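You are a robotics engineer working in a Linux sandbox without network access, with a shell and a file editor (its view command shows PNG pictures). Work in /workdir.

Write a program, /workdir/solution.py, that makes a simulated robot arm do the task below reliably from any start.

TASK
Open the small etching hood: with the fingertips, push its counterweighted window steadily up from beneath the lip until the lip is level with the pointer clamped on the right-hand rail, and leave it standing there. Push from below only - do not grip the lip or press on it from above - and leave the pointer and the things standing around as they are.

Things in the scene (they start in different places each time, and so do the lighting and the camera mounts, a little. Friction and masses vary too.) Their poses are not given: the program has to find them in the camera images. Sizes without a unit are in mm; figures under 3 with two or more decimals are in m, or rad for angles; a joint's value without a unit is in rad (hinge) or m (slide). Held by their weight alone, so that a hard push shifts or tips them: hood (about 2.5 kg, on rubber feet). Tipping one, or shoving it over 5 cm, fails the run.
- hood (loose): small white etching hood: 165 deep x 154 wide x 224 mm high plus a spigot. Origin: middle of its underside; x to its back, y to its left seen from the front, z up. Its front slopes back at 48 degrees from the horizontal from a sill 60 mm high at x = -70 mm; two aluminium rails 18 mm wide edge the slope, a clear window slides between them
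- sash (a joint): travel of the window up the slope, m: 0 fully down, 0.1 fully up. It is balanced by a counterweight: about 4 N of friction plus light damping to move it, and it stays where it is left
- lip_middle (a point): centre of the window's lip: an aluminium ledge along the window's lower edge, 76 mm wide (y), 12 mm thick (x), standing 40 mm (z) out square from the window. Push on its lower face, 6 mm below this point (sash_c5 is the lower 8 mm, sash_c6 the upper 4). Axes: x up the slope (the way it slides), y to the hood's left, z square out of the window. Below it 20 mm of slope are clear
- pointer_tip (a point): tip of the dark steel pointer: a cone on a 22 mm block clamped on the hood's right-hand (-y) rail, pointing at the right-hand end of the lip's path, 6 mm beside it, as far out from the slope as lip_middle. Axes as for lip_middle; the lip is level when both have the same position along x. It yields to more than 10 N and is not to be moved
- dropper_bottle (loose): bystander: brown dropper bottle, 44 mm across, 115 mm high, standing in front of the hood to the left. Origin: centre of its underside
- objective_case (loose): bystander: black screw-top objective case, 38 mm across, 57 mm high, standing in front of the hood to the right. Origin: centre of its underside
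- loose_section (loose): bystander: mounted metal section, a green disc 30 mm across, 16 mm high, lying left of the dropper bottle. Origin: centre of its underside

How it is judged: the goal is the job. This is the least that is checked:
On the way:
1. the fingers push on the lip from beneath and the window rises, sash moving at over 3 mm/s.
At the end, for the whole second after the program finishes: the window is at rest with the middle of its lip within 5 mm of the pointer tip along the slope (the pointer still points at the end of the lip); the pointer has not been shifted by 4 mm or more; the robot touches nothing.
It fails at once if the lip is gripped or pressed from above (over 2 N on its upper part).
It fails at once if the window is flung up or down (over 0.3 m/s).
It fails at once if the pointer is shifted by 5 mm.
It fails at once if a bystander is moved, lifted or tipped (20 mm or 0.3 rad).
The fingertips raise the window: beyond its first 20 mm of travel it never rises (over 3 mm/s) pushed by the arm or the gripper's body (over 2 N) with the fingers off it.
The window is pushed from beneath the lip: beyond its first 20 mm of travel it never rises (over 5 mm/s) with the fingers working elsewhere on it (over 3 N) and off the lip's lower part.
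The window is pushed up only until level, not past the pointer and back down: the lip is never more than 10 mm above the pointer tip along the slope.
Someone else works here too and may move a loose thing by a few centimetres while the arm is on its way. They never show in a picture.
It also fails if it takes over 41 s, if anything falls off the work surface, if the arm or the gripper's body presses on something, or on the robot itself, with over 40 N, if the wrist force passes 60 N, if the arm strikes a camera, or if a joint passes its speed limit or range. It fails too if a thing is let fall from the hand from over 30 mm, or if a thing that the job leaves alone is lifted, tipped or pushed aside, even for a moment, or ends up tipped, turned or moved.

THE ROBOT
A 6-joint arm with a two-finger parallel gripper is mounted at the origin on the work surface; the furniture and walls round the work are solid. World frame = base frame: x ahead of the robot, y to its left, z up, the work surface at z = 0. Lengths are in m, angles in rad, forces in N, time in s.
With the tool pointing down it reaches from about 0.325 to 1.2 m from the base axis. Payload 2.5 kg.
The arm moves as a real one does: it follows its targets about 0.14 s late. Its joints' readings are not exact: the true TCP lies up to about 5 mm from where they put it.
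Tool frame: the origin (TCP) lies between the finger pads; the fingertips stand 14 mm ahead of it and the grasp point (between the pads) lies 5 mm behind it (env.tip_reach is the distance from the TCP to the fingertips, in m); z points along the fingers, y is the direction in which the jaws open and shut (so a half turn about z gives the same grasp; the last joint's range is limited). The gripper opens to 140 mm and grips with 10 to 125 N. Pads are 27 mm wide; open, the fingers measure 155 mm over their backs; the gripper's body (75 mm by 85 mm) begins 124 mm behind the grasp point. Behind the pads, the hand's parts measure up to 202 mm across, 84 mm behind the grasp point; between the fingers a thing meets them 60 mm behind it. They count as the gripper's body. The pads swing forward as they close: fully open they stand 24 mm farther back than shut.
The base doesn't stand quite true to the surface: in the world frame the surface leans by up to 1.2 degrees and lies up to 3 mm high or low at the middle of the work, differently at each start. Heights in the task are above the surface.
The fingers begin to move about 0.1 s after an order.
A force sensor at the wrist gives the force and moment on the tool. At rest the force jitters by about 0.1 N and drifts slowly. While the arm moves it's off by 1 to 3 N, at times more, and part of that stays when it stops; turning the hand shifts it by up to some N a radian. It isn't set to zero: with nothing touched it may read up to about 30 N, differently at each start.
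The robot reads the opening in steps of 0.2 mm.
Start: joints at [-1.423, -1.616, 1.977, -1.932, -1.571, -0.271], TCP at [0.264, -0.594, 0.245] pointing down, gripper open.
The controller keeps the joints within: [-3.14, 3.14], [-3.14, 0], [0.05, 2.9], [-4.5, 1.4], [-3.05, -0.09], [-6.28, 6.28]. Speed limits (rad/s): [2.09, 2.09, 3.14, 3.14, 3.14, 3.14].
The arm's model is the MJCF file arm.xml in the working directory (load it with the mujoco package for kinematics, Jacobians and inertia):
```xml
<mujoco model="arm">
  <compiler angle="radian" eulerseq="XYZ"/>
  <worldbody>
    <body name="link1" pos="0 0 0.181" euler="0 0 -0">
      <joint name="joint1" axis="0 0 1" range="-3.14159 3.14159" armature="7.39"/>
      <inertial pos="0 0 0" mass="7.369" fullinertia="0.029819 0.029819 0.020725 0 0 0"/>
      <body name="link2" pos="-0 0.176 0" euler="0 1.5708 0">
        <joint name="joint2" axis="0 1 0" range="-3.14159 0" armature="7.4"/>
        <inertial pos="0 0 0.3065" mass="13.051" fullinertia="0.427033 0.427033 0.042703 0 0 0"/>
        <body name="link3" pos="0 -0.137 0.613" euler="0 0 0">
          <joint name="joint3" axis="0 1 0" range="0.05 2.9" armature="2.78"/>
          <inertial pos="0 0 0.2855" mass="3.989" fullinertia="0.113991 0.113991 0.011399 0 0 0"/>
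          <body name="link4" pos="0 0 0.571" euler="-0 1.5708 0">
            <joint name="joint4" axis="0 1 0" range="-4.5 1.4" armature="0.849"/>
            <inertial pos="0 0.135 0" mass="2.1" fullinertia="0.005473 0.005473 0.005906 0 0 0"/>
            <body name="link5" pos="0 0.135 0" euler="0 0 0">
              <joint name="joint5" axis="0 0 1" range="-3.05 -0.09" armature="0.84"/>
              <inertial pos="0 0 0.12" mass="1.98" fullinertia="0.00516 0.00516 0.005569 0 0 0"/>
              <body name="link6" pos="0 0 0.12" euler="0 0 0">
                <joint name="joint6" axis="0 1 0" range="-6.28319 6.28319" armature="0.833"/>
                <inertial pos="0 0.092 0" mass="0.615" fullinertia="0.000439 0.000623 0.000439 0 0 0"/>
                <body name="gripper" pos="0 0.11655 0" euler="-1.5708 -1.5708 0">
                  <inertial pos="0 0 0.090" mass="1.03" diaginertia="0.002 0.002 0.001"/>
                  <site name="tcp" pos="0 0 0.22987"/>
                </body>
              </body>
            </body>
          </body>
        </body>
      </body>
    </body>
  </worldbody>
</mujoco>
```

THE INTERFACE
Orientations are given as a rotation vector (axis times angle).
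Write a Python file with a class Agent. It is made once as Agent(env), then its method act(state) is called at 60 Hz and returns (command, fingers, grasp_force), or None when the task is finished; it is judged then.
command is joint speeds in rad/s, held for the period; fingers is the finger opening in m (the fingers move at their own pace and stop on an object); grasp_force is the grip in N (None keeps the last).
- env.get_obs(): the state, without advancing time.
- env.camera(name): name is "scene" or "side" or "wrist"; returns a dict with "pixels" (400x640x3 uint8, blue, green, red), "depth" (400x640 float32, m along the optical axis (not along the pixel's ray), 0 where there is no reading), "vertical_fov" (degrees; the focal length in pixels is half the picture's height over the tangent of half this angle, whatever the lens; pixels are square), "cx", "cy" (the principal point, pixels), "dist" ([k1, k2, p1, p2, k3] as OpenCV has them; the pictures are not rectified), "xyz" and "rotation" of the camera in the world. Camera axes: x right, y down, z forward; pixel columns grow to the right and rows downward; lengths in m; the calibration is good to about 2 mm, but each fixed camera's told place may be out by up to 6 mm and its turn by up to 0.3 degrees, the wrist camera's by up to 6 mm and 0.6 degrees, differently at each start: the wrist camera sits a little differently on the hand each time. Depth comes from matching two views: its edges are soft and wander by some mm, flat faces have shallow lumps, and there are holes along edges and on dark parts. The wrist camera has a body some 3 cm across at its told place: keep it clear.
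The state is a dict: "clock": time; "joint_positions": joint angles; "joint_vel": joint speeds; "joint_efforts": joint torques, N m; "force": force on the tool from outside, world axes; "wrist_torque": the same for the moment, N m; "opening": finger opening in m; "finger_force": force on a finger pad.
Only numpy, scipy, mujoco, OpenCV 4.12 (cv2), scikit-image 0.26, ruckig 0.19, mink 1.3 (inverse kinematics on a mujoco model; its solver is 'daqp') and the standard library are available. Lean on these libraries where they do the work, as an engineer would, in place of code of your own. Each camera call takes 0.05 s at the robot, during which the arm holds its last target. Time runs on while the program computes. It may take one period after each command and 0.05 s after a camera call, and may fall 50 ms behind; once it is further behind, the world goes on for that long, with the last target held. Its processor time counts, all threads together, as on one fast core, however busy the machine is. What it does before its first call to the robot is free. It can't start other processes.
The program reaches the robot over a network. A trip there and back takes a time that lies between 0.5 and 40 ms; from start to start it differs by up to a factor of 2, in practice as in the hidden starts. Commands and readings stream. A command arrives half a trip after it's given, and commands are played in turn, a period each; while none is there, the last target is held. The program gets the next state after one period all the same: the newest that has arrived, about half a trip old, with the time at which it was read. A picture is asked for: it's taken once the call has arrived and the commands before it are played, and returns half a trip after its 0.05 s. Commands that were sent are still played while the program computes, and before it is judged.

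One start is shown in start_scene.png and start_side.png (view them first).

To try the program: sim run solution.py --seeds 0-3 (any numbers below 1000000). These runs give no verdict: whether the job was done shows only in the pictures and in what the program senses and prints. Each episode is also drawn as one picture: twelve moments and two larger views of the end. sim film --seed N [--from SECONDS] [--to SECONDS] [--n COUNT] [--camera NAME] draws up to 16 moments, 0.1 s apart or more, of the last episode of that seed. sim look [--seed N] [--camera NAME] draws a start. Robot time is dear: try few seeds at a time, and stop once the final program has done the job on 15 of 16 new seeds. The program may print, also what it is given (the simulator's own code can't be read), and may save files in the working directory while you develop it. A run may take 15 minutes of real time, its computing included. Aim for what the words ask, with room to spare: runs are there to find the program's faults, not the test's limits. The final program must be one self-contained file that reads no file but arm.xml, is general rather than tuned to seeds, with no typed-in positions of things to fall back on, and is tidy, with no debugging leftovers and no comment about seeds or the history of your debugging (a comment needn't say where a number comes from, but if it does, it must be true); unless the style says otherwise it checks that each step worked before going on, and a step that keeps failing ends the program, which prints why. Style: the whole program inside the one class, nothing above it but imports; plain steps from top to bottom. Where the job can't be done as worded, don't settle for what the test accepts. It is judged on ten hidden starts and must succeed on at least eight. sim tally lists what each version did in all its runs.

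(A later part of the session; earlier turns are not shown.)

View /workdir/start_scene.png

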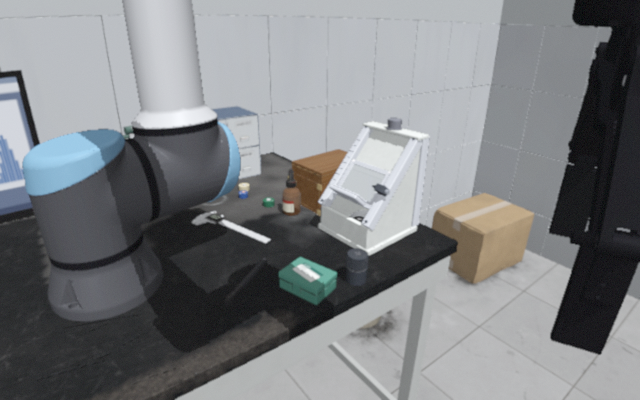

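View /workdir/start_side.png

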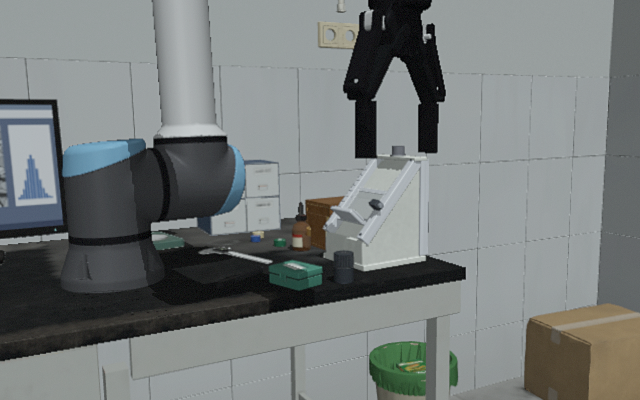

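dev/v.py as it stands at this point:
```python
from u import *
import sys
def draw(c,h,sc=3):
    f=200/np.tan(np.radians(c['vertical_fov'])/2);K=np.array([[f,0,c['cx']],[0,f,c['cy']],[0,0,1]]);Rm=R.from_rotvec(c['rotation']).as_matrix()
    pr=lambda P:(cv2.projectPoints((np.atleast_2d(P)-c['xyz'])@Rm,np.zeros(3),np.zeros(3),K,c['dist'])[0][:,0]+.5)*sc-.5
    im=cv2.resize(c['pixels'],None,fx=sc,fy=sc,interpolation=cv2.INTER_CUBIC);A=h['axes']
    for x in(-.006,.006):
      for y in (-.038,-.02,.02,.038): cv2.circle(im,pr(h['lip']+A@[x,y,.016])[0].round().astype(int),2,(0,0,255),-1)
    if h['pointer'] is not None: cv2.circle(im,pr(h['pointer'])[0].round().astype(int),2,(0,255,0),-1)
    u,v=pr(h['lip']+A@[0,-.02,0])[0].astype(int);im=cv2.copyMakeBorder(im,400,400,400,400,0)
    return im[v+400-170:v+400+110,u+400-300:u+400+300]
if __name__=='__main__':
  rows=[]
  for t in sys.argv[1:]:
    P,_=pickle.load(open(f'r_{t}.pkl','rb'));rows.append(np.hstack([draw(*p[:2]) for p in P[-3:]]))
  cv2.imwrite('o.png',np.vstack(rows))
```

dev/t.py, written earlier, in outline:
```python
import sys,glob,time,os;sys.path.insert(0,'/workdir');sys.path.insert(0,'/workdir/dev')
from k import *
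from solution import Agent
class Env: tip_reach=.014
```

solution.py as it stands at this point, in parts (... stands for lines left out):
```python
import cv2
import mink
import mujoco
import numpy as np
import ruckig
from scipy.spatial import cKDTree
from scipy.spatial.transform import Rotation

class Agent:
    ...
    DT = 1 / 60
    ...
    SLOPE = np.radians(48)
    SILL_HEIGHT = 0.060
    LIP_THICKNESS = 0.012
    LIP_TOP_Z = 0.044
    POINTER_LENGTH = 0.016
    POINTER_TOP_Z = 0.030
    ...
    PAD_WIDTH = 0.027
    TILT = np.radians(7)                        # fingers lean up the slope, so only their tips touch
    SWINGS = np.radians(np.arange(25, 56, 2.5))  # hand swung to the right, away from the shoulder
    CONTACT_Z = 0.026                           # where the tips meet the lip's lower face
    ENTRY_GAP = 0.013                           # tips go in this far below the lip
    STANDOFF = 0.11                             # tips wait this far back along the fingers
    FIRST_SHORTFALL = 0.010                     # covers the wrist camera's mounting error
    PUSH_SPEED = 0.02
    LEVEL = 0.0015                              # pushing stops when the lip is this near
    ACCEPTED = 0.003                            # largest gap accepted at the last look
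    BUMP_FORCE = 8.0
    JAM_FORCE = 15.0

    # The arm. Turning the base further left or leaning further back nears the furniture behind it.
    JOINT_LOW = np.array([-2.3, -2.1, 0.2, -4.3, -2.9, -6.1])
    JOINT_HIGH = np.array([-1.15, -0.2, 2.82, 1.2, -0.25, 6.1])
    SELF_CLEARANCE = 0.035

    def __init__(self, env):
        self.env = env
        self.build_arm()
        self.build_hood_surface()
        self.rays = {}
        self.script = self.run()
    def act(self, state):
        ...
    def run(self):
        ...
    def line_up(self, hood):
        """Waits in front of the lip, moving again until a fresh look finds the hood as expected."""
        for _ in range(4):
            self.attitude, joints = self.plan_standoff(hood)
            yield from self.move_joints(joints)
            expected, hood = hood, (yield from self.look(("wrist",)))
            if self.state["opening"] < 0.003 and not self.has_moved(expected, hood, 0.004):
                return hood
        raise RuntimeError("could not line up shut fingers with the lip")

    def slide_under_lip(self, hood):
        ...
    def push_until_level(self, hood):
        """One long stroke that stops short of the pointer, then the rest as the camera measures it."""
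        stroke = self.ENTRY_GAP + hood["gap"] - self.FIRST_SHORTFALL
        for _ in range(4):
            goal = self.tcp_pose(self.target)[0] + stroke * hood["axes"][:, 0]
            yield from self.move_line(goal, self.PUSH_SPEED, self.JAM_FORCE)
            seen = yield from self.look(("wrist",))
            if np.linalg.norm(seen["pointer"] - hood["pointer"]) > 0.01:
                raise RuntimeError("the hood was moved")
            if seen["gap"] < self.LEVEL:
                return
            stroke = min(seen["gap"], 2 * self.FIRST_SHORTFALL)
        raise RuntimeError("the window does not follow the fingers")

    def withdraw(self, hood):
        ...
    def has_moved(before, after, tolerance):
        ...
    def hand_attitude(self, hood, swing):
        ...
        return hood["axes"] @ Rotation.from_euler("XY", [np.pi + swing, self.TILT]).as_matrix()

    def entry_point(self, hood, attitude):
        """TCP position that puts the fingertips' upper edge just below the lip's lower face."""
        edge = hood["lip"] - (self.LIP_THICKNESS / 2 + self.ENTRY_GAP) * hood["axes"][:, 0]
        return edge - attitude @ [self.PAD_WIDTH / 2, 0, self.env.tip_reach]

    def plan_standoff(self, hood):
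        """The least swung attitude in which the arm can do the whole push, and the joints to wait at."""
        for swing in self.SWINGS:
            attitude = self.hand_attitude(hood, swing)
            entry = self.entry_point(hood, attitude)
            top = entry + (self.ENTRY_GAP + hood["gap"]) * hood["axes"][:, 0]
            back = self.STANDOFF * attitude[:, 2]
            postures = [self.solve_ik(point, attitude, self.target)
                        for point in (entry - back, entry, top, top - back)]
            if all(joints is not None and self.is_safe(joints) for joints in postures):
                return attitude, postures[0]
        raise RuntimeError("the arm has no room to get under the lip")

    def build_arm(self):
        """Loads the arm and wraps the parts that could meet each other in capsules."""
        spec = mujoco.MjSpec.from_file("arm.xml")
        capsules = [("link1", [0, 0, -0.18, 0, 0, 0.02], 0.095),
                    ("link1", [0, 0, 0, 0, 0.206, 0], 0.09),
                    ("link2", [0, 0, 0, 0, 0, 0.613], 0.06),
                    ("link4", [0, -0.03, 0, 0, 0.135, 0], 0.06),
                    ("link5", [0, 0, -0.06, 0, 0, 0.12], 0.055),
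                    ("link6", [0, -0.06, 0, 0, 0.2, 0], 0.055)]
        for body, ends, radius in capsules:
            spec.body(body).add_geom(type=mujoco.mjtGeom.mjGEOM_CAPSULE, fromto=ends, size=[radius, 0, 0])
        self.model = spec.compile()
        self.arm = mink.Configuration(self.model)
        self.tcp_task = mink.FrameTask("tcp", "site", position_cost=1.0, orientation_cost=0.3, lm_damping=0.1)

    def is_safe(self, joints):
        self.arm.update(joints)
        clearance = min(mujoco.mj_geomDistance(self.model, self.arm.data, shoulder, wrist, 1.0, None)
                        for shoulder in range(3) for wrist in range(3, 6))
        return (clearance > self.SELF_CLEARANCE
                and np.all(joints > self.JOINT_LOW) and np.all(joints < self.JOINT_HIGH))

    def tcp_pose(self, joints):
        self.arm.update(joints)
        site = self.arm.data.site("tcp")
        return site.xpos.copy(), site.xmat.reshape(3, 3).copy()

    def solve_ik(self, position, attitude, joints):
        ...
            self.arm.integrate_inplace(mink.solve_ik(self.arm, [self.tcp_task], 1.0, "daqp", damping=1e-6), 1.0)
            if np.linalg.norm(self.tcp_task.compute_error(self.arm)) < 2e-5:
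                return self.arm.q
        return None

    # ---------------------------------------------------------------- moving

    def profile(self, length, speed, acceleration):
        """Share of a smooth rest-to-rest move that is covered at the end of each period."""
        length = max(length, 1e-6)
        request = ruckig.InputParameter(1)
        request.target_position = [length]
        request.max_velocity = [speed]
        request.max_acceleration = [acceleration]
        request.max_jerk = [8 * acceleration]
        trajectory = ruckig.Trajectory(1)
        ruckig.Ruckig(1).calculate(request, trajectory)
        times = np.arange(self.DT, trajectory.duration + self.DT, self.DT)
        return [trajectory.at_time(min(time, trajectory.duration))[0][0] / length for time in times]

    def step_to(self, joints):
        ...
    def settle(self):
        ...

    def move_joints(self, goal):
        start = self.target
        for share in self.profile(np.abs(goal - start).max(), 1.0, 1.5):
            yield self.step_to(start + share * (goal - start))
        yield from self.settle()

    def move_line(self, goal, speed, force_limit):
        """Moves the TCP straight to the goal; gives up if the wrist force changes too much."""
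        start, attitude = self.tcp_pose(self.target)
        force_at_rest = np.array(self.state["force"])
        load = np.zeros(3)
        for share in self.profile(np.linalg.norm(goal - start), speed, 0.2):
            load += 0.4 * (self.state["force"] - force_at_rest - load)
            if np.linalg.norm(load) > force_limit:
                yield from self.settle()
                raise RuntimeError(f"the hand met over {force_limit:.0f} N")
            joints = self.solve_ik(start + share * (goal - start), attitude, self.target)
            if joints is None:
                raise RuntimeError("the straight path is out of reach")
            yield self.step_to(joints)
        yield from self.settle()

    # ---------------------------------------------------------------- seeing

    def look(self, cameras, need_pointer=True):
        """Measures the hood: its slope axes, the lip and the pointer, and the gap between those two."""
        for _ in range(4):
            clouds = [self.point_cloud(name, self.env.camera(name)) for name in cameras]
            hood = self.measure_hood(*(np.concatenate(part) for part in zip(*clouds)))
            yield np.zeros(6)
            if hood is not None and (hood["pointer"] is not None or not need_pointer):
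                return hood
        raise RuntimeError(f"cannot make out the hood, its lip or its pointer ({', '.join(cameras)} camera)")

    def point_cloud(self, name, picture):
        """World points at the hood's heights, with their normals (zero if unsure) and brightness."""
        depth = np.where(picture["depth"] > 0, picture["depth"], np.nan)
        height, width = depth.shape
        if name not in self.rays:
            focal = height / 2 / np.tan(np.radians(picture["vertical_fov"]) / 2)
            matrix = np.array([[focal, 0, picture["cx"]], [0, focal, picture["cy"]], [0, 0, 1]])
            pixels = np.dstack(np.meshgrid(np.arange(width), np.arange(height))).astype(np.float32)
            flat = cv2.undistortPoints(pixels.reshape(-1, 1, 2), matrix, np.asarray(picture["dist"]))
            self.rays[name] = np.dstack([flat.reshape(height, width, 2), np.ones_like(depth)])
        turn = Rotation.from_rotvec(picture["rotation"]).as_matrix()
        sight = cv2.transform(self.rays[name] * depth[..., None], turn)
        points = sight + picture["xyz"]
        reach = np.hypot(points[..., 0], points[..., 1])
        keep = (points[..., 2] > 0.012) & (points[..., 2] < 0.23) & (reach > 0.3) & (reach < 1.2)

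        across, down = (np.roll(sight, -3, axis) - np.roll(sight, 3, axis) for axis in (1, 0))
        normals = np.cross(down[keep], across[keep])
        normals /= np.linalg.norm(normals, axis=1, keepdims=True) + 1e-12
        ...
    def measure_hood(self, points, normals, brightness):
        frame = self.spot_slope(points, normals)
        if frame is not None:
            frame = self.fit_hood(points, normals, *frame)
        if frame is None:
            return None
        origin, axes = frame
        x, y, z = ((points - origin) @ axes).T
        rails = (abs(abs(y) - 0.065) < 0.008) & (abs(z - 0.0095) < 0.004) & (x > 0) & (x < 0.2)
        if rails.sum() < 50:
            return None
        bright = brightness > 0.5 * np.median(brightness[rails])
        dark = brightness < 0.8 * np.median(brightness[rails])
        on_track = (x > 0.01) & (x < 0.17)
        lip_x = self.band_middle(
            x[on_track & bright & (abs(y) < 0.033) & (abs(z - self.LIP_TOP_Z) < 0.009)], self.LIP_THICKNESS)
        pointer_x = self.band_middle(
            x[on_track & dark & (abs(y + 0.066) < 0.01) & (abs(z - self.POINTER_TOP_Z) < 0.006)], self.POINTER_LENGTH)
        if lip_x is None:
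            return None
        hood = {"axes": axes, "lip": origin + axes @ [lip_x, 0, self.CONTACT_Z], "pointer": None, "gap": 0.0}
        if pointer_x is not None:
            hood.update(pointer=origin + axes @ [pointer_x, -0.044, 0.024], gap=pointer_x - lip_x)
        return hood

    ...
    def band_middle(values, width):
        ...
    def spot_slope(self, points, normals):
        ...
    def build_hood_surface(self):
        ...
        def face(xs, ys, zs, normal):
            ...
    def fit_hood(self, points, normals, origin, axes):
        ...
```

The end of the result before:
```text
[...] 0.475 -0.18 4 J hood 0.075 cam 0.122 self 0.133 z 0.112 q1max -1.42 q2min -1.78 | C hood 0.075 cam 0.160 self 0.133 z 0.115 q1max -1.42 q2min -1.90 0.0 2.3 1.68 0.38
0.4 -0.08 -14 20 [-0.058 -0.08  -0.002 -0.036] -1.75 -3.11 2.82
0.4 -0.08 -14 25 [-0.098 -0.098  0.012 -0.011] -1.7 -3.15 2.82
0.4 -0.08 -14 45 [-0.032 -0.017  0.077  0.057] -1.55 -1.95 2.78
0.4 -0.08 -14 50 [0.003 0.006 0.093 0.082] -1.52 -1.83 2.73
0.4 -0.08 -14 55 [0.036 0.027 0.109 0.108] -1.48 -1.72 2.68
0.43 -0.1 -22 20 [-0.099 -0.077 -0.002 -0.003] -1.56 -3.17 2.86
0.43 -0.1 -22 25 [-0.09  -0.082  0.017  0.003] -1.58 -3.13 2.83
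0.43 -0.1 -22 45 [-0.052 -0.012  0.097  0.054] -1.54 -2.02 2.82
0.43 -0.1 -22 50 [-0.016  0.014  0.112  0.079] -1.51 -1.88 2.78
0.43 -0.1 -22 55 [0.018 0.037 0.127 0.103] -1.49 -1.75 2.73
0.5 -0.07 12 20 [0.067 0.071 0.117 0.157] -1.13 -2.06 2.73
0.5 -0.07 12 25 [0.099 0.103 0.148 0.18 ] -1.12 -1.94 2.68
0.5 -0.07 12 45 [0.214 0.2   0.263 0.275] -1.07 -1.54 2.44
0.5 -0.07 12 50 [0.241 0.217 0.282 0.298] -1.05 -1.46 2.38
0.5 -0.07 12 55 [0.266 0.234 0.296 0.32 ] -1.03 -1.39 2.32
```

```bash
cd /workdir; python - <<'E'
s=open('solution.py').read()
def rep(a,b):
    global s
    assert s.count(a)==1,a
    s=s.replace(a,b)
rep('''            self.attitude, joints = self.plan_standoff(hood)
            yield from self.move_joints(joints)
''','''            self.attitude = self.choose_attitude(hood)
            waiting_point = self.entry_point(hood, self.attitude) - self.STANDOFF * self.attitude[:, 2]
            yield from self.move_line(waiting_point, 0.18, 2 * self.JAM_FORCE)
''')
a=s.index('    def plan_standoff');b=s.index('    def build_arm')
s=s[:a]+'''    def choose_attitude(self, hood):
        """The least swung attitude in which the arm has room for the whole push."""
        for clearance, swing in itertools.product(self.SELF_CLEARANCES, self.SWINGS):
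            attitude = self.hand_attitude(hood, swing)
            entry = self.entry_point(hood, attitude)
            top = entry + (self.ENTRY_GAP + hood["gap"]) * hood["axes"][:, 0]
            back = self.STANDOFF * attitude[:, 2]
            if all(self.has_room(point, attitude, clearance) for point in (entry - back, entry, top, top - back)):
                return attitude
        raise RuntimeError("the arm has no room to get under the lip")

'''+s[b:]
a=s.index('    def is_safe');b=s.index('    def tcp_pose')
s=s[:a]+'''    def has_room(self, position, attitude, clearance):
        """Whether the arm reaches the pose within its joint bounds, its wrist clear of its shoulder."""
        joints = self.solve_ik(position, attitude, self.target)
        if joints is None or np.any(joints < self.JOINT_LOW) or np.any(joints > self.JOINT_HIGH):
            return False
        return all(mujoco.mj_geomDistance(self.model, self.arm.data, shoulder, wrist, 1.0, None) > clearance
                   for shoulder, wrist in itertools.product(range(3), range(3, 6)))

'''+s[b:]
rep("import cv2\n","import itertools\n\nimport cv2\n")
rep("    SELF_CLEARANCE = 0.035\n","    SELF_CLEARANCES = (0.04, 0.022)              # wrist to shoulder: preferred, then least accepted\n")
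rep("[-1.15, -0.2","[-1.1, -0.2")
a=s.index('    def profile');b=s.index('    # ---------------------------------------------------------------- seeing')
s=s[:a]+'''    def move_line(self, goal, speed, force_limit):
        """Moves the TCP straight to the goal and the chosen attitude; gives up if it meets too much force."""
        start, attitude = self.tcp_pose(self.target)
        turn = Rotation.from_matrix(self.attitude @ attitude.T).as_rotvec()
        length = max(np.linalg.norm(goal - start), 0.25 * np.linalg.norm(turn), 1e-6)
        force_at_rest = np.array(self.state["force"])
        load = np.zeros(3)
        for share in self.profile(length, speed):
            load += 0.4 * (self.state["force"] - force_at_rest - load)
            if np.linalg.norm(load) > force_limit:
                yield from self.settle()
                raise RuntimeError(f"the hand met over {force_limit:.0f} N")
            joints = self.solve_ik(start + share * (goal - start),
                                   Rotation.from_rotvec(share * turn).as_matrix() @ attitude, self.target)
            if joints is None or np.abs(joints - self.target).max() > self.JOINT_SPEED * self.DT:
                raise RuntimeError("the arm cannot follow the straight path")
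            speeds = (joints - self.target) / self.DT
            self.target = joints
            yield speeds
        yield from self.settle()

    def profile(self, length, speed):
        """Share of a smooth rest-to-rest move that is covered at the end of each period."""
        request = ruckig.InputParameter(1)
        request.target_position = [length]
        request.max_velocity = [speed]
        request.max_acceleration = [0.3]
        request.max_jerk = [2.0]
        trajectory = ruckig.Trajectory(1)
        ruckig.Ruckig(1).calculate(request, trajectory)
        times = np.arange(self.DT, trajectory.duration + self.DT, self.DT)
        return [trajectory.at_time(min(time, trajectory.duration))[0][0] / length for time in times]

    def settle(self):
        """Holds still until the arm has caught up with its target."""
        for tick in range(90):
            yield np.zeros(6)
            if tick > 18 and np.abs(self.state["joint_positions"] - self.target).max() < 1e-3:
                return
        raise RuntimeError("the arm does not reach its target")

'''+s[b:]
rep("    SELF_CLEARANCES =","    JOINT_SPEED = 1.9\n    SELF_CLEARANCES =")
import re
L=s.split('\n')
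for i,l in enumerate(L):
    m=re.match(r'^(    [A-Z_]+ = .*?)\s+# (.*)$',l)
    if m: L[i]=m[1].ljust(49)+' # '+m[2]
open('solution.py','w').write('\n'.join(L))
E
cat solution.py dev/wrap.txt > dev/dbg.py; sim run dev/dbg.py --seeds 20-25 | cut -c1-170
```

```text
seed 20: ran (18.39 s, 0.05 s of it while the program computed)
  peaks (forces smoothed over 0.04 s; joint_speed as a share of its limit): {'wrist_N': 5.07, 'joint_speed': 0.31}
  printed:
    tag 668497
    0.2 scene lip [ 443.6 -144.7  108.7] ptr [ 477.5 -196.1  148.2] gap 58.4 yaw -11.0 edge-lip [  27.3 -485.6  147.2] sw -0
       line v 0.18 None maxF 2.1 along min -1.4 end 0.0
    3.7 wrist lip [ 450.2 -139.   102.1] ptr [ 481.6 -189.8  145.7] gap 59.3 yaw -10.8 edge-lip [-24.3 -69.9  99.8] sw 35
       line v 0.18 None maxF 1.0 along min -0.8 end -0.3
    4.8 wrist lip [ 450.  -138.9  101.8] ptr [ 481.8 -189.5  145.7] gap 59.7 yaw -10.5 edge-lip [-32.4 -66.3  86.7] sw 37
       line v 0.05 None maxF 0.9 along min -0.7 end -0.3
    6.3 wrist lip [ 450.3 -138.6  102.5] ptr [ 481.3 -189.   145.5] gap 58.3 yaw -10.4 edge-lip [-28.6 -42.7  54.7] sw 37
       line v 0.05 None maxF 0.8 along min -0.4 end -0.1
    7.8 wrist lip [ 450.2 -138.2  102.2] ptr [ 480.9 -188.6  145.4] gap 58.4 yaw -10.4 edge-lip [-23.7 -21.9  27.3] sw 37
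       line v 0.05 None maxF 0.7 along min -0.3 end 0.2
    9.2 wrist lip [ 450.  -138.2  102.6] ptr [ 480.7 -188.6  145.7] gap 58.3 yaw -10.4 edge-lip [-19.5  -0.6  -0.6] sw 37
       line v 0.02 None maxF 5.4 along min -5.0 end -4.3
    13.0 wrist lip [ 480.8 -143.4  138.8] ptr [ 481.9 -188.5  147. ] gap 12.5 yaw -10.9 edge-lip [-4.6 -1.2 -0.8] sw 37
       line v 0.02 None maxF 1.2 along min -0.5 end -0.1
    14.2 wrist lip [ 488.9 -144.8  148.2] ptr [ 482.3 -188.3  147.4] gap 0.5 yaw -11.0 edge-lip [-4.6 -1.3 -0.8] sw 37
       line v 0.03 None maxF 5.8 along min 0.0 end 4.5
       line v 0.1 None maxF 1.6 along min -0.9 end -0.1
    17.1 wrist lip [ 488.3 -146.   147. ] ptr [ 482.  -189.6  146.4] gap 1.1 yaw -11.1 edge-lip [-24.8 -66.5  86.3] sw 37
    Done: the lip stands -1.1 mm from the pointer
seed 21: ran (17.73 s)
  peaks (forces smoothed over 0.04 s; joint_speed as a share of its limit): {'wrist_N': 5.44, 'joint_speed': 0.33}
  printed:
    tag 665570
    0.1 scene lip [ 438.1 -132.5  114.2] ptr [ 470.9 -179.2  153.5] gap 53.5 yaw -4.5 edge-lip [  -0.7 -490.1  161.9] sw 1
       line v 0.18 None maxF 1.8 along min -0.8 end 0.4
    3.6 wrist lip [ 442.1 -130.3  106.9] ptr [ 475.6 -178.   146.4] gap 54.9 yaw -5.8 edge-lip [-29.3 -61.7  99.6] sw 32
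       line v 0.18 None maxF 0.8 along min -0.3 end 0.2
    4.6 wrist lip [ 442.  -130.6  106.9] ptr [ 474.8 -178.1  145.4] gap 53.7 yaw -5.7 edge-lip [-32.5 -58.2  92.1] sw 32
       line v 0.05 None maxF 1.0 along min -0.6 end -0.3
    6.1 wrist lip [ 441.4 -130.3  106.9] ptr [ 474.4 -177.5  145.6] gap 53.6 yaw -5.1 edge-lip [-27.5 -37.3  58.1] sw 32
       line v 0.05 None maxF 1.0 along min -0.4 end 0.4
    7.6 wrist lip [ 441.  -130.1  107.1] ptr [ 473.7 -176.9  145.6] gap 53.0 yaw -4.7 edge-lip [-23.  -18.8  28.4] sw 32
       line v 0.05 None maxF 1.1 along min -0.8 end -0.3
    9.0 wrist lip [ 440.7 -130.2  107.5] ptr [ 473.2 -176.9  145.8] gap 52.6 yaw -4.5 edge-lip [-18.6  -0.   -1.4] sw 32
       line v 0.02 None maxF 5.5 along min -5.5 end -4.0
    12.5 wrist lip [ 471.3 -131.4  140.7] ptr [ 474.4 -176.   146.6] gap 9.3 yaw -5.5 edge-lip [-7.  -2.1 -1.3] sw 32
       line v 0.02 None maxF 0.9 along min -0.5 end -0.2
    13.6 wrist lip [ 477.5 -131.9  147.5] ptr [ 474.7 -175.9  146.8] gap 0.7 yaw -5.9 edge-lip [-6.9 -2.2 -1.2] sw 32
       line v 0.03 None maxF 6.0 along min -0.1 end 4.5
       line v 0.1 None maxF 1.3 along min -1.1 end 0.0
    16.4 wrist lip [ 478.  -133.8  146.2] ptr [ 475.8 -177.8  146.3] gap 1.9 yaw -6.4 edge-lip [-27.5 -59.   92.3] sw 32
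    Done: the lip stands -1.9 mm from the pointer
seed 22: ran (17.19 s)
  peaks (forces smoothed over 0.04 s; joint_speed as a share of its limit): {'wrist_N': 5.97, 'joint_speed': 0.32}
  printed:
    tag 654024
    0.1 scene lip [ 461.  -153.6  107. ] ptr [ 491.4 -196.3  134. ] gap 39.2 yaw 2.6 edge-lip [ -52.3 -440.8  244.4] sw -0
       line v 0.18 None maxF 1.8 along min -1.6 end -0.0
    3.6 wrist lip [ 467.8 -151.2  106.5] ptr [ 498.2 -194.2  136.3] gap 41.5 yaw 1.9 edge-lip [-34.6 -51.3 103.7] sw 26
       line v 0.18 None maxF 0.8 along min -0.4 end 0.5
    4.5 wrist lip [ 467.9 -150.9  106.3] ptr [ 498.5 -194.1  136.5] gap 42.1 yaw 1.6 edge-lip [-31.9 -46.5  99.3] sw 25
       line v 0.05 None maxF 1.1 along min -1.1 end -0.4
    6.1 wrist lip [ 467.2 -150.1  106.1] ptr [ 497.8 -193.   136.3] gap 41.8 yaw 2.1 edge-lip [-26.9 -30.1  62.6] sw 25
       line v 0.05 None maxF 1.0 along min -0.4 end -0.4
    7.5 wrist lip [ 466.9 -149.1  106.1] ptr [ 497.2 -192.1  136.1] gap 41.5 yaw 2.0 edge-lip [-22.4 -16.4  30.9] sw 25
       line v 0.05 None maxF 1.1 along min -0.2 end 0.1
    9.0 wrist lip [ 466.6 -148.3  106.4] ptr [ 497.  -191.5  136.3] gap 41.7 yaw 1.7 edge-lip [-18.3  -2.5  -1. ] sw 25
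       line v 0.02 None maxF 6.0 along min -4.4 end -3.8
    11.8 wrist lip [ 487.5 -147.3  129.3] ptr [ 497.9 -191.   136.8] gap 11.5 yaw 1.9 edge-lip [-4.2 -3.  -0.5] sw 25
       line v 0.02 None maxF 1.0 along min -0.7 end -0.1
    13.0 wrist lip [ 495.3 -147.   137.8] ptr [ 498.3 -190.9  137. ] gap 0.5 yaw 1.7 edge-lip [-4.2 -3.1 -0.4] sw 25
       line v 0.03 None maxF 6.2 along min -0.1 end 4.1
       line v 0.1 None maxF 1.3 along min -0.8 end -0.2
    15.9 wrist lip [ 496.2 -149.4  137.8] ptr [ 499.2 -193.4  136.9] gap 0.7 yaw 1.2 edge-lip [-25.6 -46.9  99.2] sw 25
    Done: the lip stands -0.7 mm from the pointer
seed 23: ran (15.48 s, 0.05 s of it while the program computed)
  peaks (forces smoothed over 0.04 s; joint_speed as a share of its limit): {'wrist_N': 4.58, 'joint_speed': 0.32}
  printed:
    tag 681603
    0.1 scene lip [ 437.8 -123.9  110.1] ptr [ 448.3 -170.   127. ] gap 24.1 yaw -8.4 edge-lip [  27.7 -502.8  147.8] sw 0
       line v 0.18 None maxF 1.7 along min -1.0 end -0.1
    3.7 wrist lip [ 438.5 -126.6  110.5] ptr [ 447.1 -172.6  125.7] gap 21.9 yaw -9.3 edge-lip [-33.  -64.9  86.6] sw 38
       line v 0.05 None maxF 0.8 along min -0.6 end -0.1
    5.2 wrist lip [ 438.6 -126.   110.7] ptr [ 447.  -171.9  125.9] gap 21.7 yaw -9.1 edge-lip [-27.4 -43.4  54.6] sw 38
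       line v 0.05 None maxF 0.9 along min -0.5 end 0.2
    6.7 wrist lip [ 438.7 -125.1  111. ] ptr [ 446.7 -171.1  125.8] gap 21.4 yaw -9.5 edge-lip [-23.3 -23.1  27. ] sw 38
       line v 0.05 None maxF 1.0 along min -0.8 end -0.2
    8.1 wrist lip [ 438.5 -124.7  111.4] ptr [ 446.7 -170.7  126.4] gap 21.6 yaw -9.5 edge-lip [-19.4  -1.9  -0.8] sw 38
       line v 0.02 None maxF 5.5 along min -5.4 end -4.4
    10.0 wrist lip [ 443.9 -125.6  117.7] ptr [ 446.9 -170.7  126.9] gap 13.7 yaw -9.3 edge-lip [-2.9 -1.9 -0.9] sw 38
       line v 0.02 None maxF 1.6 along min -0.4 end 0.3
    11.3 wrist lip [ 452.9 -126.9  128. ] ptr [ 447.5 -170.6  127.4] gap 0.9 yaw -9.8 edge-lip [-3.  -2.1 -1. ] sw 38
       line v 0.03 None maxF 4.9 along min -0.1 end 4.0
       line v 0.1 None maxF 1.3 along min -1.2 end -0.4
    14.2 wrist lip [ 453.1 -128.6  127.1] ptr [ 447.4 -172.3  126. ] gap 0.3 yaw -9.8 edge-lip [-22.8 -67.9  86.2] sw 38
    Done: the lip stands -0.3 mm from the pointer
seed 24: ran (18.27 s)
  peaks (forces smoothed over 0.04 s; joint_speed as a share of its limit): {'wrist_N': 6.27, 'joint_speed': 0.33}
  printed:
    tag 668254
    0.1 scene lip [ 443.3 -144.5   95.8] ptr [ 494.3 -187.7  146. ] gap 71.1 yaw 0.7 edge-lip [ -21.2 -452.3  237.9] sw -1
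       line v 0.18 None maxF 2.0 along min -1.9 end -0.4
    3.6 wrist lip [ 452.5 -141.8  106. ] ptr [ 500.  -184.8  155.8] gap 68.2 yaw 1.1 edge-lip [-43.  -48.3 100.6] sw 25
       line v 0.18 None maxF 0.7 along min -0.4 end -0.1
    4.6 wrist lip [ 452.5 -141.5  106.3] ptr [ 500.  -184.6  155.8] gap 68.0 yaw 1.0 edge-lip [-32.6 -46.3  98.8] sw 25
       line v 0.05 None maxF 1.0 along min -0.4 end 0.2
    6.1 wrist lip [ 452.6 -141.1  106.3] ptr [ 499.8 -184.1  155.5] gap 67.5 yaw 1.2 edge-lip [-27.6 -29.6  63.2] sw 25
       line v 0.05 None maxF 1.0 along min -0.5 end 0.1
    7.6 wrist lip [ 452.5 -141.   106.2] ptr [ 499.4 -183.9  155.4] gap 67.3 yaw 1.2 edge-lip [-23.2 -15.2  31.6] sw 25
       line v 0.05 None maxF 1.0 along min -0.5 end 0.3
    9.0 wrist lip [ 452.3 -140.8  106.1] ptr [ 499.1 -183.5  155.2] gap 67.0 yaw 1.6 edge-lip [-18.8  -0.6   0. ] sw 25
       line v 0.02 None maxF 7.0 along min -5.1 end -4.7
    13.2 wrist lip [ 493.5 -139.   153.5] ptr [ 501.1 -182.8  156.3] gap 6.6 yaw 0.9 edge-lip [-10.6  -1.8   0.7] sw 25
       line v 0.02 None maxF 0.9 along min -0.9 end 0.3
    14.1 wrist lip [ 497.8 -138.6  158.6] ptr [ 501.  -182.5  156.2] gap 0.1 yaw 0.4 edge-lip [-10.6  -2.1   0.5] sw 25
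       line v 0.03 None maxF 6.2 along min 0.0 end 4.2
       line v 0.1 None maxF 1.1 along min -0.9 end -0.2
    17.0 wrist lip [ 497.5 -140.   158.2] ptr [ 501.7 -183.9  157.2] gap 1.9 yaw 0.1 edge-lip [-31.3 -47.1  99.4] sw 25
    Done: the lip stands -1.9 mm from the pointer
seed 25: ran (17.69 s, 0.05 s of it while the program computed)
  peaks (forces smoothed over 0.04 s; joint_speed as a share of its limit): {'wrist_N': 6.03, 'joint_speed': 0.31}
  printed:
    tag 679862
    0.1 scene lip [ 446.8 -192.8  101.3] ptr [ 486.1 -233.9  138. ] gap 51.3 yaw 4.5 edge-lip [ -43.6 -397.7  243. ] sw -0
       line v 0.18 None maxF 2.6 along min -1.4 end -0.4
    3.6 wrist lip [ 448.2 -185.1  104.4] ptr [ 485.9 -226.3  139.3] gap 48.9 yaw 4.5 edge-lip [-36.2 -54.   98.1] sw 25
       line v 0.18 None maxF 0.8 along min -0.4 end 0.5
    4.6 wrist lip [ 448.5 -185.4  104.5] ptr [ 486.3 -226.6  139.6] gap 49.2 yaw 4.5 edge-lip [-32.6 -45.8  99.1] sw 25
       line v 0.05 None maxF 1.1 along min -0.7 end -0.2
    6.1 wrist lip [ 448.7 -185.2  104.8] ptr [ 485.9 -226.3  139.4] gap 48.3 yaw 4.8 edge-lip [-27.9 -29.5  62.9] sw 25
       line v 0.05 None maxF 1.4 along min -0.5 end 0.5
    7.6 wrist lip [ 448.4 -184.9  104.7] ptr [ 485.5 -225.9  139.3] gap 48.2 yaw 4.8 edge-lip [-23.3 -15.2  31.4] sw 25
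       line v 0.05 None maxF 1.0 along min -0.8 end -0.5
    9.0 wrist lip [ 448.1 -184.1  104.7] ptr [ 485.  -225.3  139.1] gap 48.0 yaw 4.5 edge-lip [-18.9  -1.4  -0.3] sw 25
       line v 0.02 None maxF 6.3 along min -5.0 end -4.4
    12.2 wrist lip [ 472.6 -181.2  131.4] ptr [ 486.  -224.4  139.5] gap 12.9 yaw 4.1 edge-lip [-3.1 -2.4  0.1] sw 25
       line v 0.02 None maxF 0.7 along min -0.3 end 0.0
    13.5 wrist lip [ 481.4 -180.4  141. ] ptr [ 486.6 -224.2  139.9] gap 0.7 yaw 3.8 edge-lip [-3.2 -2.5  0.2] sw 25
       line v 0.03 None maxF 6.2 along min -0.1 end 4.1
       line v 0.1 None maxF 1.3 along min -0.3 end 0.2
    16.4 wrist lip [ 482.1 -181.6  140.8] ptr [ 487.1 -225.3  139.7] gap 0.9 yaw 3.2 edge-lip [-23.9 -47.8  99.6] sw 25
    Done: the lip stands -0.9 mm from the pointer
seed 20 drawn, picture: /workdir/pics/film_24_20.png
seed 21 drawn, picture: /workdir/pics/film_24_21.png
seed 22 drawn, picture: /workdir/pics/film_24_22.png
seed 23 drawn, picture: /workdir/pics/film_24_23.png
seed 24 drawn, picture: /workdir/pics/film_24_24.png
seed 25 drawn, picture: /workdir/pics/film_24_25.png
6 run
```

```bash
cd /workdir/dev; python v.py 665570 668254 668497 679862; cat > w.py <<'E'
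from t import *
for t in('665570','668254','668497','679862','662181'):
  P,_=pickle.load(open(f'dev/r_{t}.pkl','rb'));print(t)
  for c,h,st in P[2:]:
    meas({'wrist':c},('wrist',));print()
E
python w.py | cut -c30-
```

View /workdir/dev/o.png

```text

o [ 0.439 -0.131  0.065] ypr [ -5.7 -47.5  -0.6] lip 33.5 gap 53.7 t 0.08 
o [ 0.438 -0.13   0.065] ypr [ -5.1 -47.5  -1. ] lip 33.3 gap 53.6 t 0.07 
o [ 0.437 -0.13   0.065] ypr [ -4.7 -47.5  -1.4] lip 33.7 gap 53.0 t 0.25 
o [ 0.437 -0.131  0.065] ypr [ -4.5 -47.6  -1.5] lip 34.4 gap 52.6 t 0.25 
o [ 0.433 -0.128  0.06 ] ypr [ -5.5 -47.6  -0.7] lip 86.0 gap 9.3 t 0.24 
o [ 0.433 -0.127  0.059] ypr [ -5.9 -47.6  -0.4] lip 95.7 gap 0.7 t 0.24 
o [ 0.434 -0.129  0.059] ypr [ -6.4 -47.5   0. ] lip 93.8 gap 1.9 t 0.18 

o [ 0.452 -0.141  0.066] ypr [  1.  -49.5   1.7] lip 30.8 gap 68.0 t 0.05 
o [ 0.452 -0.14   0.066] ypr [  1.2 -49.6   1.6] lip 30.9 gap 67.5 t 0.17 
o [ 0.452 -0.14   0.066] ypr [  1.2 -49.6   1.5] lip 31.1 gap 67.3 t 0.24 
o [ 0.452 -0.14   0.066] ypr [  1.6 -49.6   1.3] lip 31.2 gap 67.0 t 0.23 
o [ 0.449 -0.139  0.061] ypr [  0.9 -49.7   1.9] lip 98.7 gap 6.6 t 0.22 
o [ 0.444 -0.138  0.056] ypr [  0.4 -49.4   2.3] lip 113.2 gap 0.1 t 0.21 
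o [ 0.443 -0.139  0.055] ypr [  0.1 -49.3   2.3] lip 113.3 gap 1.9 t 0.18 

o [ 0.45  -0.139  0.063] ypr [-10.5 -48.9  -0.4] lip 29.2 gap 59.7 t 0.05 
o [ 0.45  -0.139  0.063] ypr [-10.4 -48.9  -0.6] lip 29.6 gap 58.3 t 0.16 
o [ 0.45  -0.138  0.063] ypr [-10.4 -49.1  -0.6] lip 30.0 gap 58.4 t 0.22 
o [ 0.45  -0.139  0.063] ypr [-10.4 -49.1  -0.7] lip 29.9 gap 58.3 t 0.24 
o [ 0.446 -0.137  0.058] ypr [-10.9 -49.1  -0.2] lip 84.2 gap 12.5 t 0.22 
o [ 0.446 -0.136  0.058] ypr [-11.  -49.1  -0.1] lip 97.2 gap 0.5 t 0.22 
o [ 0.446 -0.138  0.058] ypr [-11.1 -48.9   0.1] lip 95.0 gap 1.1 t 0.18 

o [ 0.445 -0.186  0.062] ypr [  4.5 -47.8  -0. ] lip 33.5 gap 49.2 t 0.05 
o [ 0.445 -0.186  0.062] ypr [  4.8 -47.9  -0.3] lip 34.4 gap 48.3 t 0.05 
o [ 0.445 -0.185  0.062] ypr [  4.8 -48.   -0.3] lip 34.5 gap 48.2 t 0.22 
o [ 0.444 -0.184  0.062] ypr [  4.5 -48.   -0.1] lip 34.7 gap 48.0 t 0.22 
o [ 0.442 -0.183  0.059] ypr [  4.1 -48.    0.3] lip 74.5 gap 12.9 t 0.24 
o [ 0.442 -0.183  0.059] ypr [  3.8 -48.    0.6] lip 87.5 gap 0.7 t 0.22 
o [ 0.444 -0.183  0.06 ] ypr [  3.2 -47.9   0.9] lip 85.1 gap 0.9 t 0.19 

o [ 0.465 -0.158  0.059] ypr [  1.2 -47.5   0.2] lip 32.3 gap 74.2 t 0.05 
o [ 0.465 -0.157  0.06 ] ypr [  1.1 -47.6   0.3] lip 33.0 gap 73.3 t 0.06 
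o [ 0.463 -0.156  0.058] ypr [  1.1 -47.6   0.5] lip 96.0 gap 14.5 t 0.22 
o [ 0.464 -0.156  0.059] ypr [  1.2 -47.4   0.4] lip 108.5 gap 0.2 t 0.19 
o [ 0.466 -0.156  0.06 ] ypr [ -0.  -47.3   1.2] lip 106.8 gap -0.5 t 0.18
```

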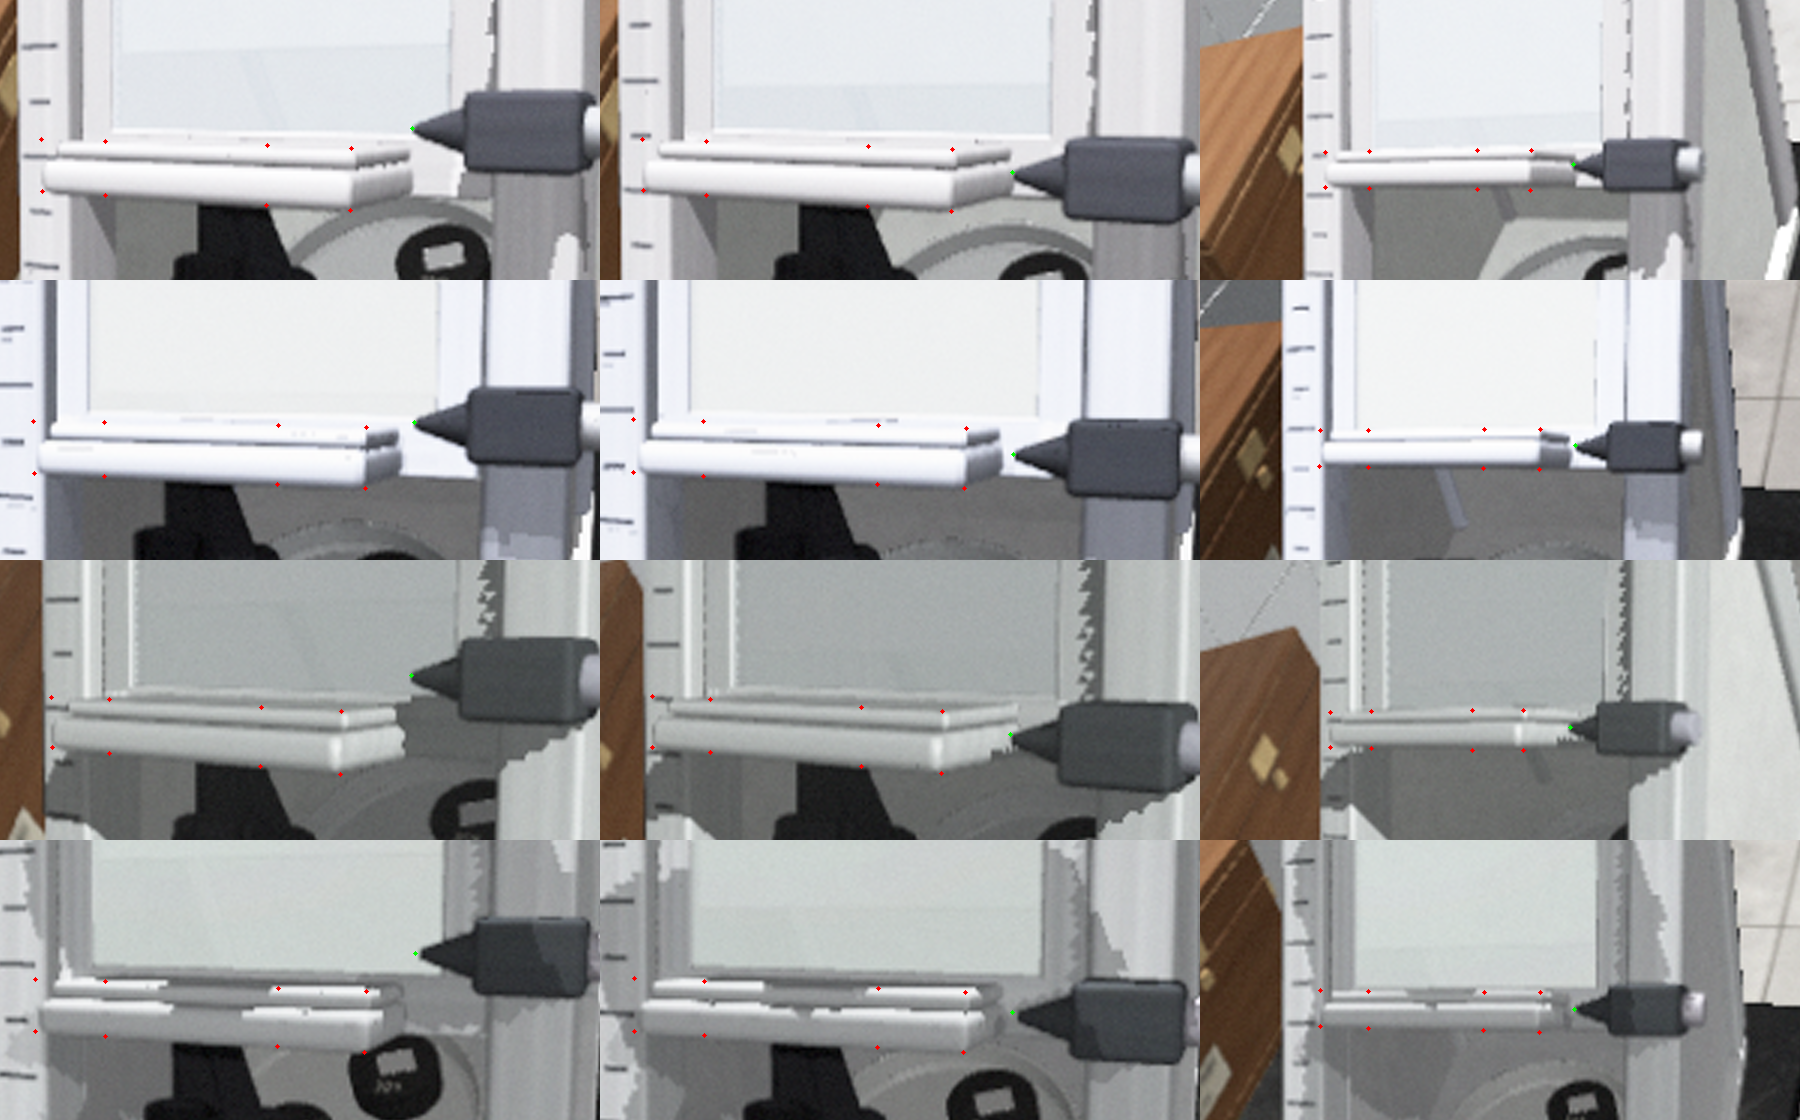

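```bash
cd /workdir; sed -i 's/brightness > 0.5 \*/brightness > 0.4 */; s/brightness < 0.8 \*/brightness < 0.9 */' solution.py
python - <<'E'
s=open('/workdir/solution.py').read()
a='''self.FIRST_SHORTFALL
        for _ in range(4):'''
assert a in s
open('/workdir/solution.py','w').write(s.replace(a,a.replace('4','6')))
E
cat solution.py dev/wrap.txt > dev/inj.py; cat >> dev/inj.py <<'E'

B2=Agent
class Agent(B2):
    n=0;m=0
    def look(s,c,need_pointer=True):
        h=yield from B2.look(s,c,need_pointer)
        if c[0]=='scene':
            h['lip']=h['lip']+[.025,.03,0];h['axes']=Rotation.from_euler('z',.12).as_matrix()@h['axes']
        elif not need_pointer:
            s.n+=1
            if s.n==2: h['lip']=h['lip']+[0,.03,0]
        elif s.n>=5 and s.m==0:
            s.m=1;h['gap']-=.005
        elif s.m==1:
            s.m=2;raise RuntimeError('injected')
        return h
E
sim run dev/inj.py --seeds 26-27 | grep -v 'line v' | cut -c1-170
```

```text
seed 26: ran (35.99 s, 0.1 s of it while the program computed)
  peaks (forces smoothed over 0.04 s; joint_speed as a share of its limit): {'wrist_N': 4.69, 'joint_speed': 0.28}
  printed:
    tag 647475
    0.1 scene lip [ 460.9 -115.8  102.5] ptr [ 485.6 -160.5  127.4] gap 35.9 yaw -1.6 edge-lip [ -23.8 -493.4  222.7] sw -0
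    4.0 wrist lip [ 461.2 -119.   106.5] ptr [ 482.7 -164.   129. ] gap 32.5 yaw -2.6 edge-lip [-14.5 -24.7  73.5] sw 31
    5.3 wrist lip [ 460.5 -118.8  105.9] ptr [ 482.4 -163.9  128.7] gap 33.0 yaw -2.7 edge-lip [-31.5 -54.5  94.6] sw 30
    6.8 wrist lip [ 460.8 -118.6  106. ] ptr [ 482.8 -163.7  128.9] gap 33.1 yaw -2.6 edge-lip [-27.8 -34.7  60.4] sw 30
    8.3 wrist lip [ 461.  -118.8  106. ] ptr [ 482.9 -163.7  129. ] gap 33.0 yaw -2.5 edge-lip [-23.6 -17.3  30.4] sw 30
    Backing off: the hood was moved
    10.8 wrist lip [ 460.  -118.9  105.4] ptr [ 482.2 -164.   128.6] gap 33.5 yaw -2.7 edge-lip [-39.7 -54.1  94.7] sw 30
    11.7 wrist lip [ 460.5 -118.9  105.9] ptr [ 482.5 -163.9  128.8] gap 33.1 yaw -2.6 edge-lip [-33.1 -54.5  94.7] sw 30
    13.3 wrist lip [ 460.7 -118.5  106. ] ptr [ 483.  -163.5  129.2] gap 33.5 yaw -2.6 edge-lip [-27.7 -35.2  60.3] sw 30
    14.7 wrist lip [ 461.  -118.4  106. ] ptr [ 482.9 -163.3  129. ] gap 33.1 yaw -2.4 edge-lip [-23.6 -17.9  30.4] sw 30
    16.2 wrist lip [ 461.2 -117.8  106. ] ptr [ 482.8 -162.9  128.8] gap 32.8 yaw -2.7 edge-lip [-19.5  -1.1   0.4] sw 30
    18.6 wrist lip [ 472.4 -118.1  118.9] ptr [ 483.4 -162.6  129.7] gap 16.8 yaw -2.6 edge-lip [-0.5 -1.3  0.1] sw 30
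    19.8 wrist lip [ 480.2 -118.1  127.6] ptr [ 483.6 -162.3  129.9] gap 5.3 yaw -2.7 edge-lip [-0.4 -1.6  0.1] sw 30
    Backing off: injected
    22.7 wrist lip [ 479.9 -119.2  127.8] ptr [ 482.5 -163.4  129.2] gap 4.3 yaw -3.0 edge-lip [-21.6 -55.1  94.4] sw 30
    23.6 wrist lip [ 478.8 -119.4  126.5] ptr [ 483.  -163.6  129.6] gap 6.4 yaw -2.6 edge-lip [-30.9 -50.2  96.9] sw 27
    25.2 wrist lip [ 479.5 -119.   126.7] ptr [ 483.1 -163.2  129.2] gap 5.8 yaw -2.9 edge-lip [-27.9 -32.7  62. ] sw 27
    26.6 wrist lip [ 479.7 -118.7  126.8] ptr [ 483.4 -162.9  129.4] gap 5.9 yaw -2.9 edge-lip [-23.9 -16.9  31.3] sw 27
    28.1 wrist lip [ 479.6 -118.4  126.8] ptr [ 483.1 -162.6  129.1] gap 5.4 yaw -2.6 edge-lip [-19.7  -1.    0.4] sw 27
    29.1 wrist lip [ 479.9 -118.4  127.4] ptr [ 483.2 -162.5  129.6] gap 5.2 yaw -2.5 edge-lip [-10.9  -1.1   0.2] sw 27
    30.0 wrist lip [ 480.  -118.1  127.5] ptr [ 483.4 -162.2  129.6] gap 5.3 yaw -2.9 edge-lip [-5.9 -1.4  0.2] sw 27
    30.9 wrist lip [ 480.1 -118.1  127.5] ptr [ 483.7 -162.3  129.9] gap 5.6 yaw -2.8 edge-lip [-0.7 -1.4  0.3] sw 27
    31.8 wrist lip [ 483.7 -118.   131.5] ptr [ 484.2 -162.   130.5] gap 1.2 yaw -3.2 edge-lip [-0.5 -1.6  0.3] sw 27
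    34.7 wrist lip [ 483.5 -119.6  131.8] ptr [ 482.5 -163.5  129.2] gap -1.2 yaw -2.8 edge-lip [-22.  -50.6  96.7] sw 27
    Done: the lip stands +1.2 mm from the pointer
seed 27: ran (36.57 s, 0.1 s of it while the program computed)
  peaks (forces smoothed over 0.04 s; joint_speed as a share of its limit): {'wrist_N': 6.53, 'joint_speed': 0.28}
  printed:
    tag 652552
    0.1 scene lip [452.7 -94.3 101. ] ptr [ 485.7 -147.9  148.5] gap 65.4 yaw -14.2 edge-lip [  65.6 -536.1  143.6] sw -1
    4.1 wrist lip [ 451.9 -102.2  104.3] ptr [ 484.2 -155.8  150.5] gap 64.2 yaw -14.4 edge-lip [-19.2 -37.9  60.7] sw 46
    5.4 wrist lip [ 452.  -103.   103.7] ptr [ 484.6 -156.8  150.5] gap 64.9 yaw -14.5 edge-lip [-32.  -76.5  77.8] sw 45
    6.9 wrist lip [ 452.  -102.4  104.1] ptr [ 483.8 -155.9  149.9] gap 63.5 yaw -14.3 edge-lip [-27.7 -49.7  48.7] sw 45
    8.4 wrist lip [ 451.5 -101.8  104. ] ptr [ 483.8 -155.4  150.3] gap 64.2 yaw -14.4 edge-lip [-22.9 -25.6  23.8] sw 45
    Backing off: the hood was moved
    10.9 wrist lip [ 451.4 -103.   103.4] ptr [ 484.3 -156.7  150.1] gap 64.8 yaw -14.3 edge-lip [-40.1 -77.   76.8] sw 45
    11.8 wrist lip [ 452.1 -103.1  104. ] ptr [ 484.2 -156.7  149.9] gap 63.8 yaw -14.4 edge-lip [-33.  -77.2  77.5] sw 45
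    13.3 wrist lip [ 452.  -102.4  104.2] ptr [ 483.7 -155.8  149.8] gap 63.2 yaw -14.3 edge-lip [-27.4 -49.8  48.8] sw 45
    14.8 wrist lip [ 451.6 -101.9  104.3] ptr [ 483.6 -155.2  150. ] gap 63.4 yaw -14.2 edge-lip [-23.  -25.6  23.8] sw 45
    16.2 wrist lip [ 451.3 -100.9  104.2] ptr [ 483.2 -154.4  150.2] gap 63.6 yaw -14.3 edge-lip [-18.3  -2.   -1.1] sw 45
    20.2 wrist lip [ 486.4 -109.5  145.5] ptr [ 484.7 -154.5  151.4] gap 11.1 yaw -15.1 edge-lip [-6.4 -2.4 -0.9] sw 45
    21.2 wrist lip [ 490.4 -110.7  150.1] ptr [ 484.7 -154.6  151.2] gap 4.8 yaw -15.2 edge-lip [-6.5 -2.3 -0.8] sw 45
    Backing off: injected
    24.1 wrist lip [ 490.6 -112.5  149.5] ptr [ 485.3 -156.5  150.9] gap 5.1 yaw -15.0 edge-lip [-27.1 -77.8  77.4] sw 45
    25.3 wrist lip [ 490.4 -113.2  149.6] ptr [ 484.7 -157.2  150.8] gap 4.8 yaw -15.1 edge-lip [-32.4 -66.   86.3] sw 37
    26.8 wrist lip [ 489.9 -112.6  149.5] ptr [ 484.7 -156.6  151.1] gap 5.5 yaw -15.4 edge-lip [-26.7 -43.   54.8] sw 37
    28.3 wrist lip [ 490.  -111.7  149.8] ptr [ 484.4 -155.7  151. ] gap 5.0 yaw -15.3 edge-lip [-22.7 -22.6  27. ] sw 37
    29.7 wrist lip [ 489.5 -111.3  149.9] ptr [ 483.9 -155.2  151.1] gap 4.9 yaw -15.2 edge-lip [-18.3  -1.8  -1.1] sw 37
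    30.7 wrist lip [ 489.9 -110.8  150.2] ptr [ 484.1 -154.7  151.4] gap 4.9 yaw -15.5 edge-lip [-10.8  -2.3  -1.1] sw 37
    31.6 wrist lip [ 490.4 -110.9  150.7] ptr [ 484.3 -154.7  151.3] gap 4.1 yaw -15.0 edge-lip [-6.6 -2.3 -1. ] sw 37
    32.4 wrist lip [ 492.9 -111.7  153.7] ptr [ 484.7 -155.   151.8] gap 1.1 yaw -15.8 edge-lip [-6.5 -2.2 -1. ] sw 37
    35.3 wrist lip [ 493.5 -113.9  153.5] ptr [ 485.  -157.1  151.3] gap 0.4 yaw -15.1 edge-lip [-28.6 -66.9  86.3] sw 37
    Done: the lip stands -0.4 mm from the pointer
seed 26 drawn, picture: /workdir/pics/film_26_26.png
seed 27 drawn, picture: /workdir/pics/film_26_27.png
2 run
```

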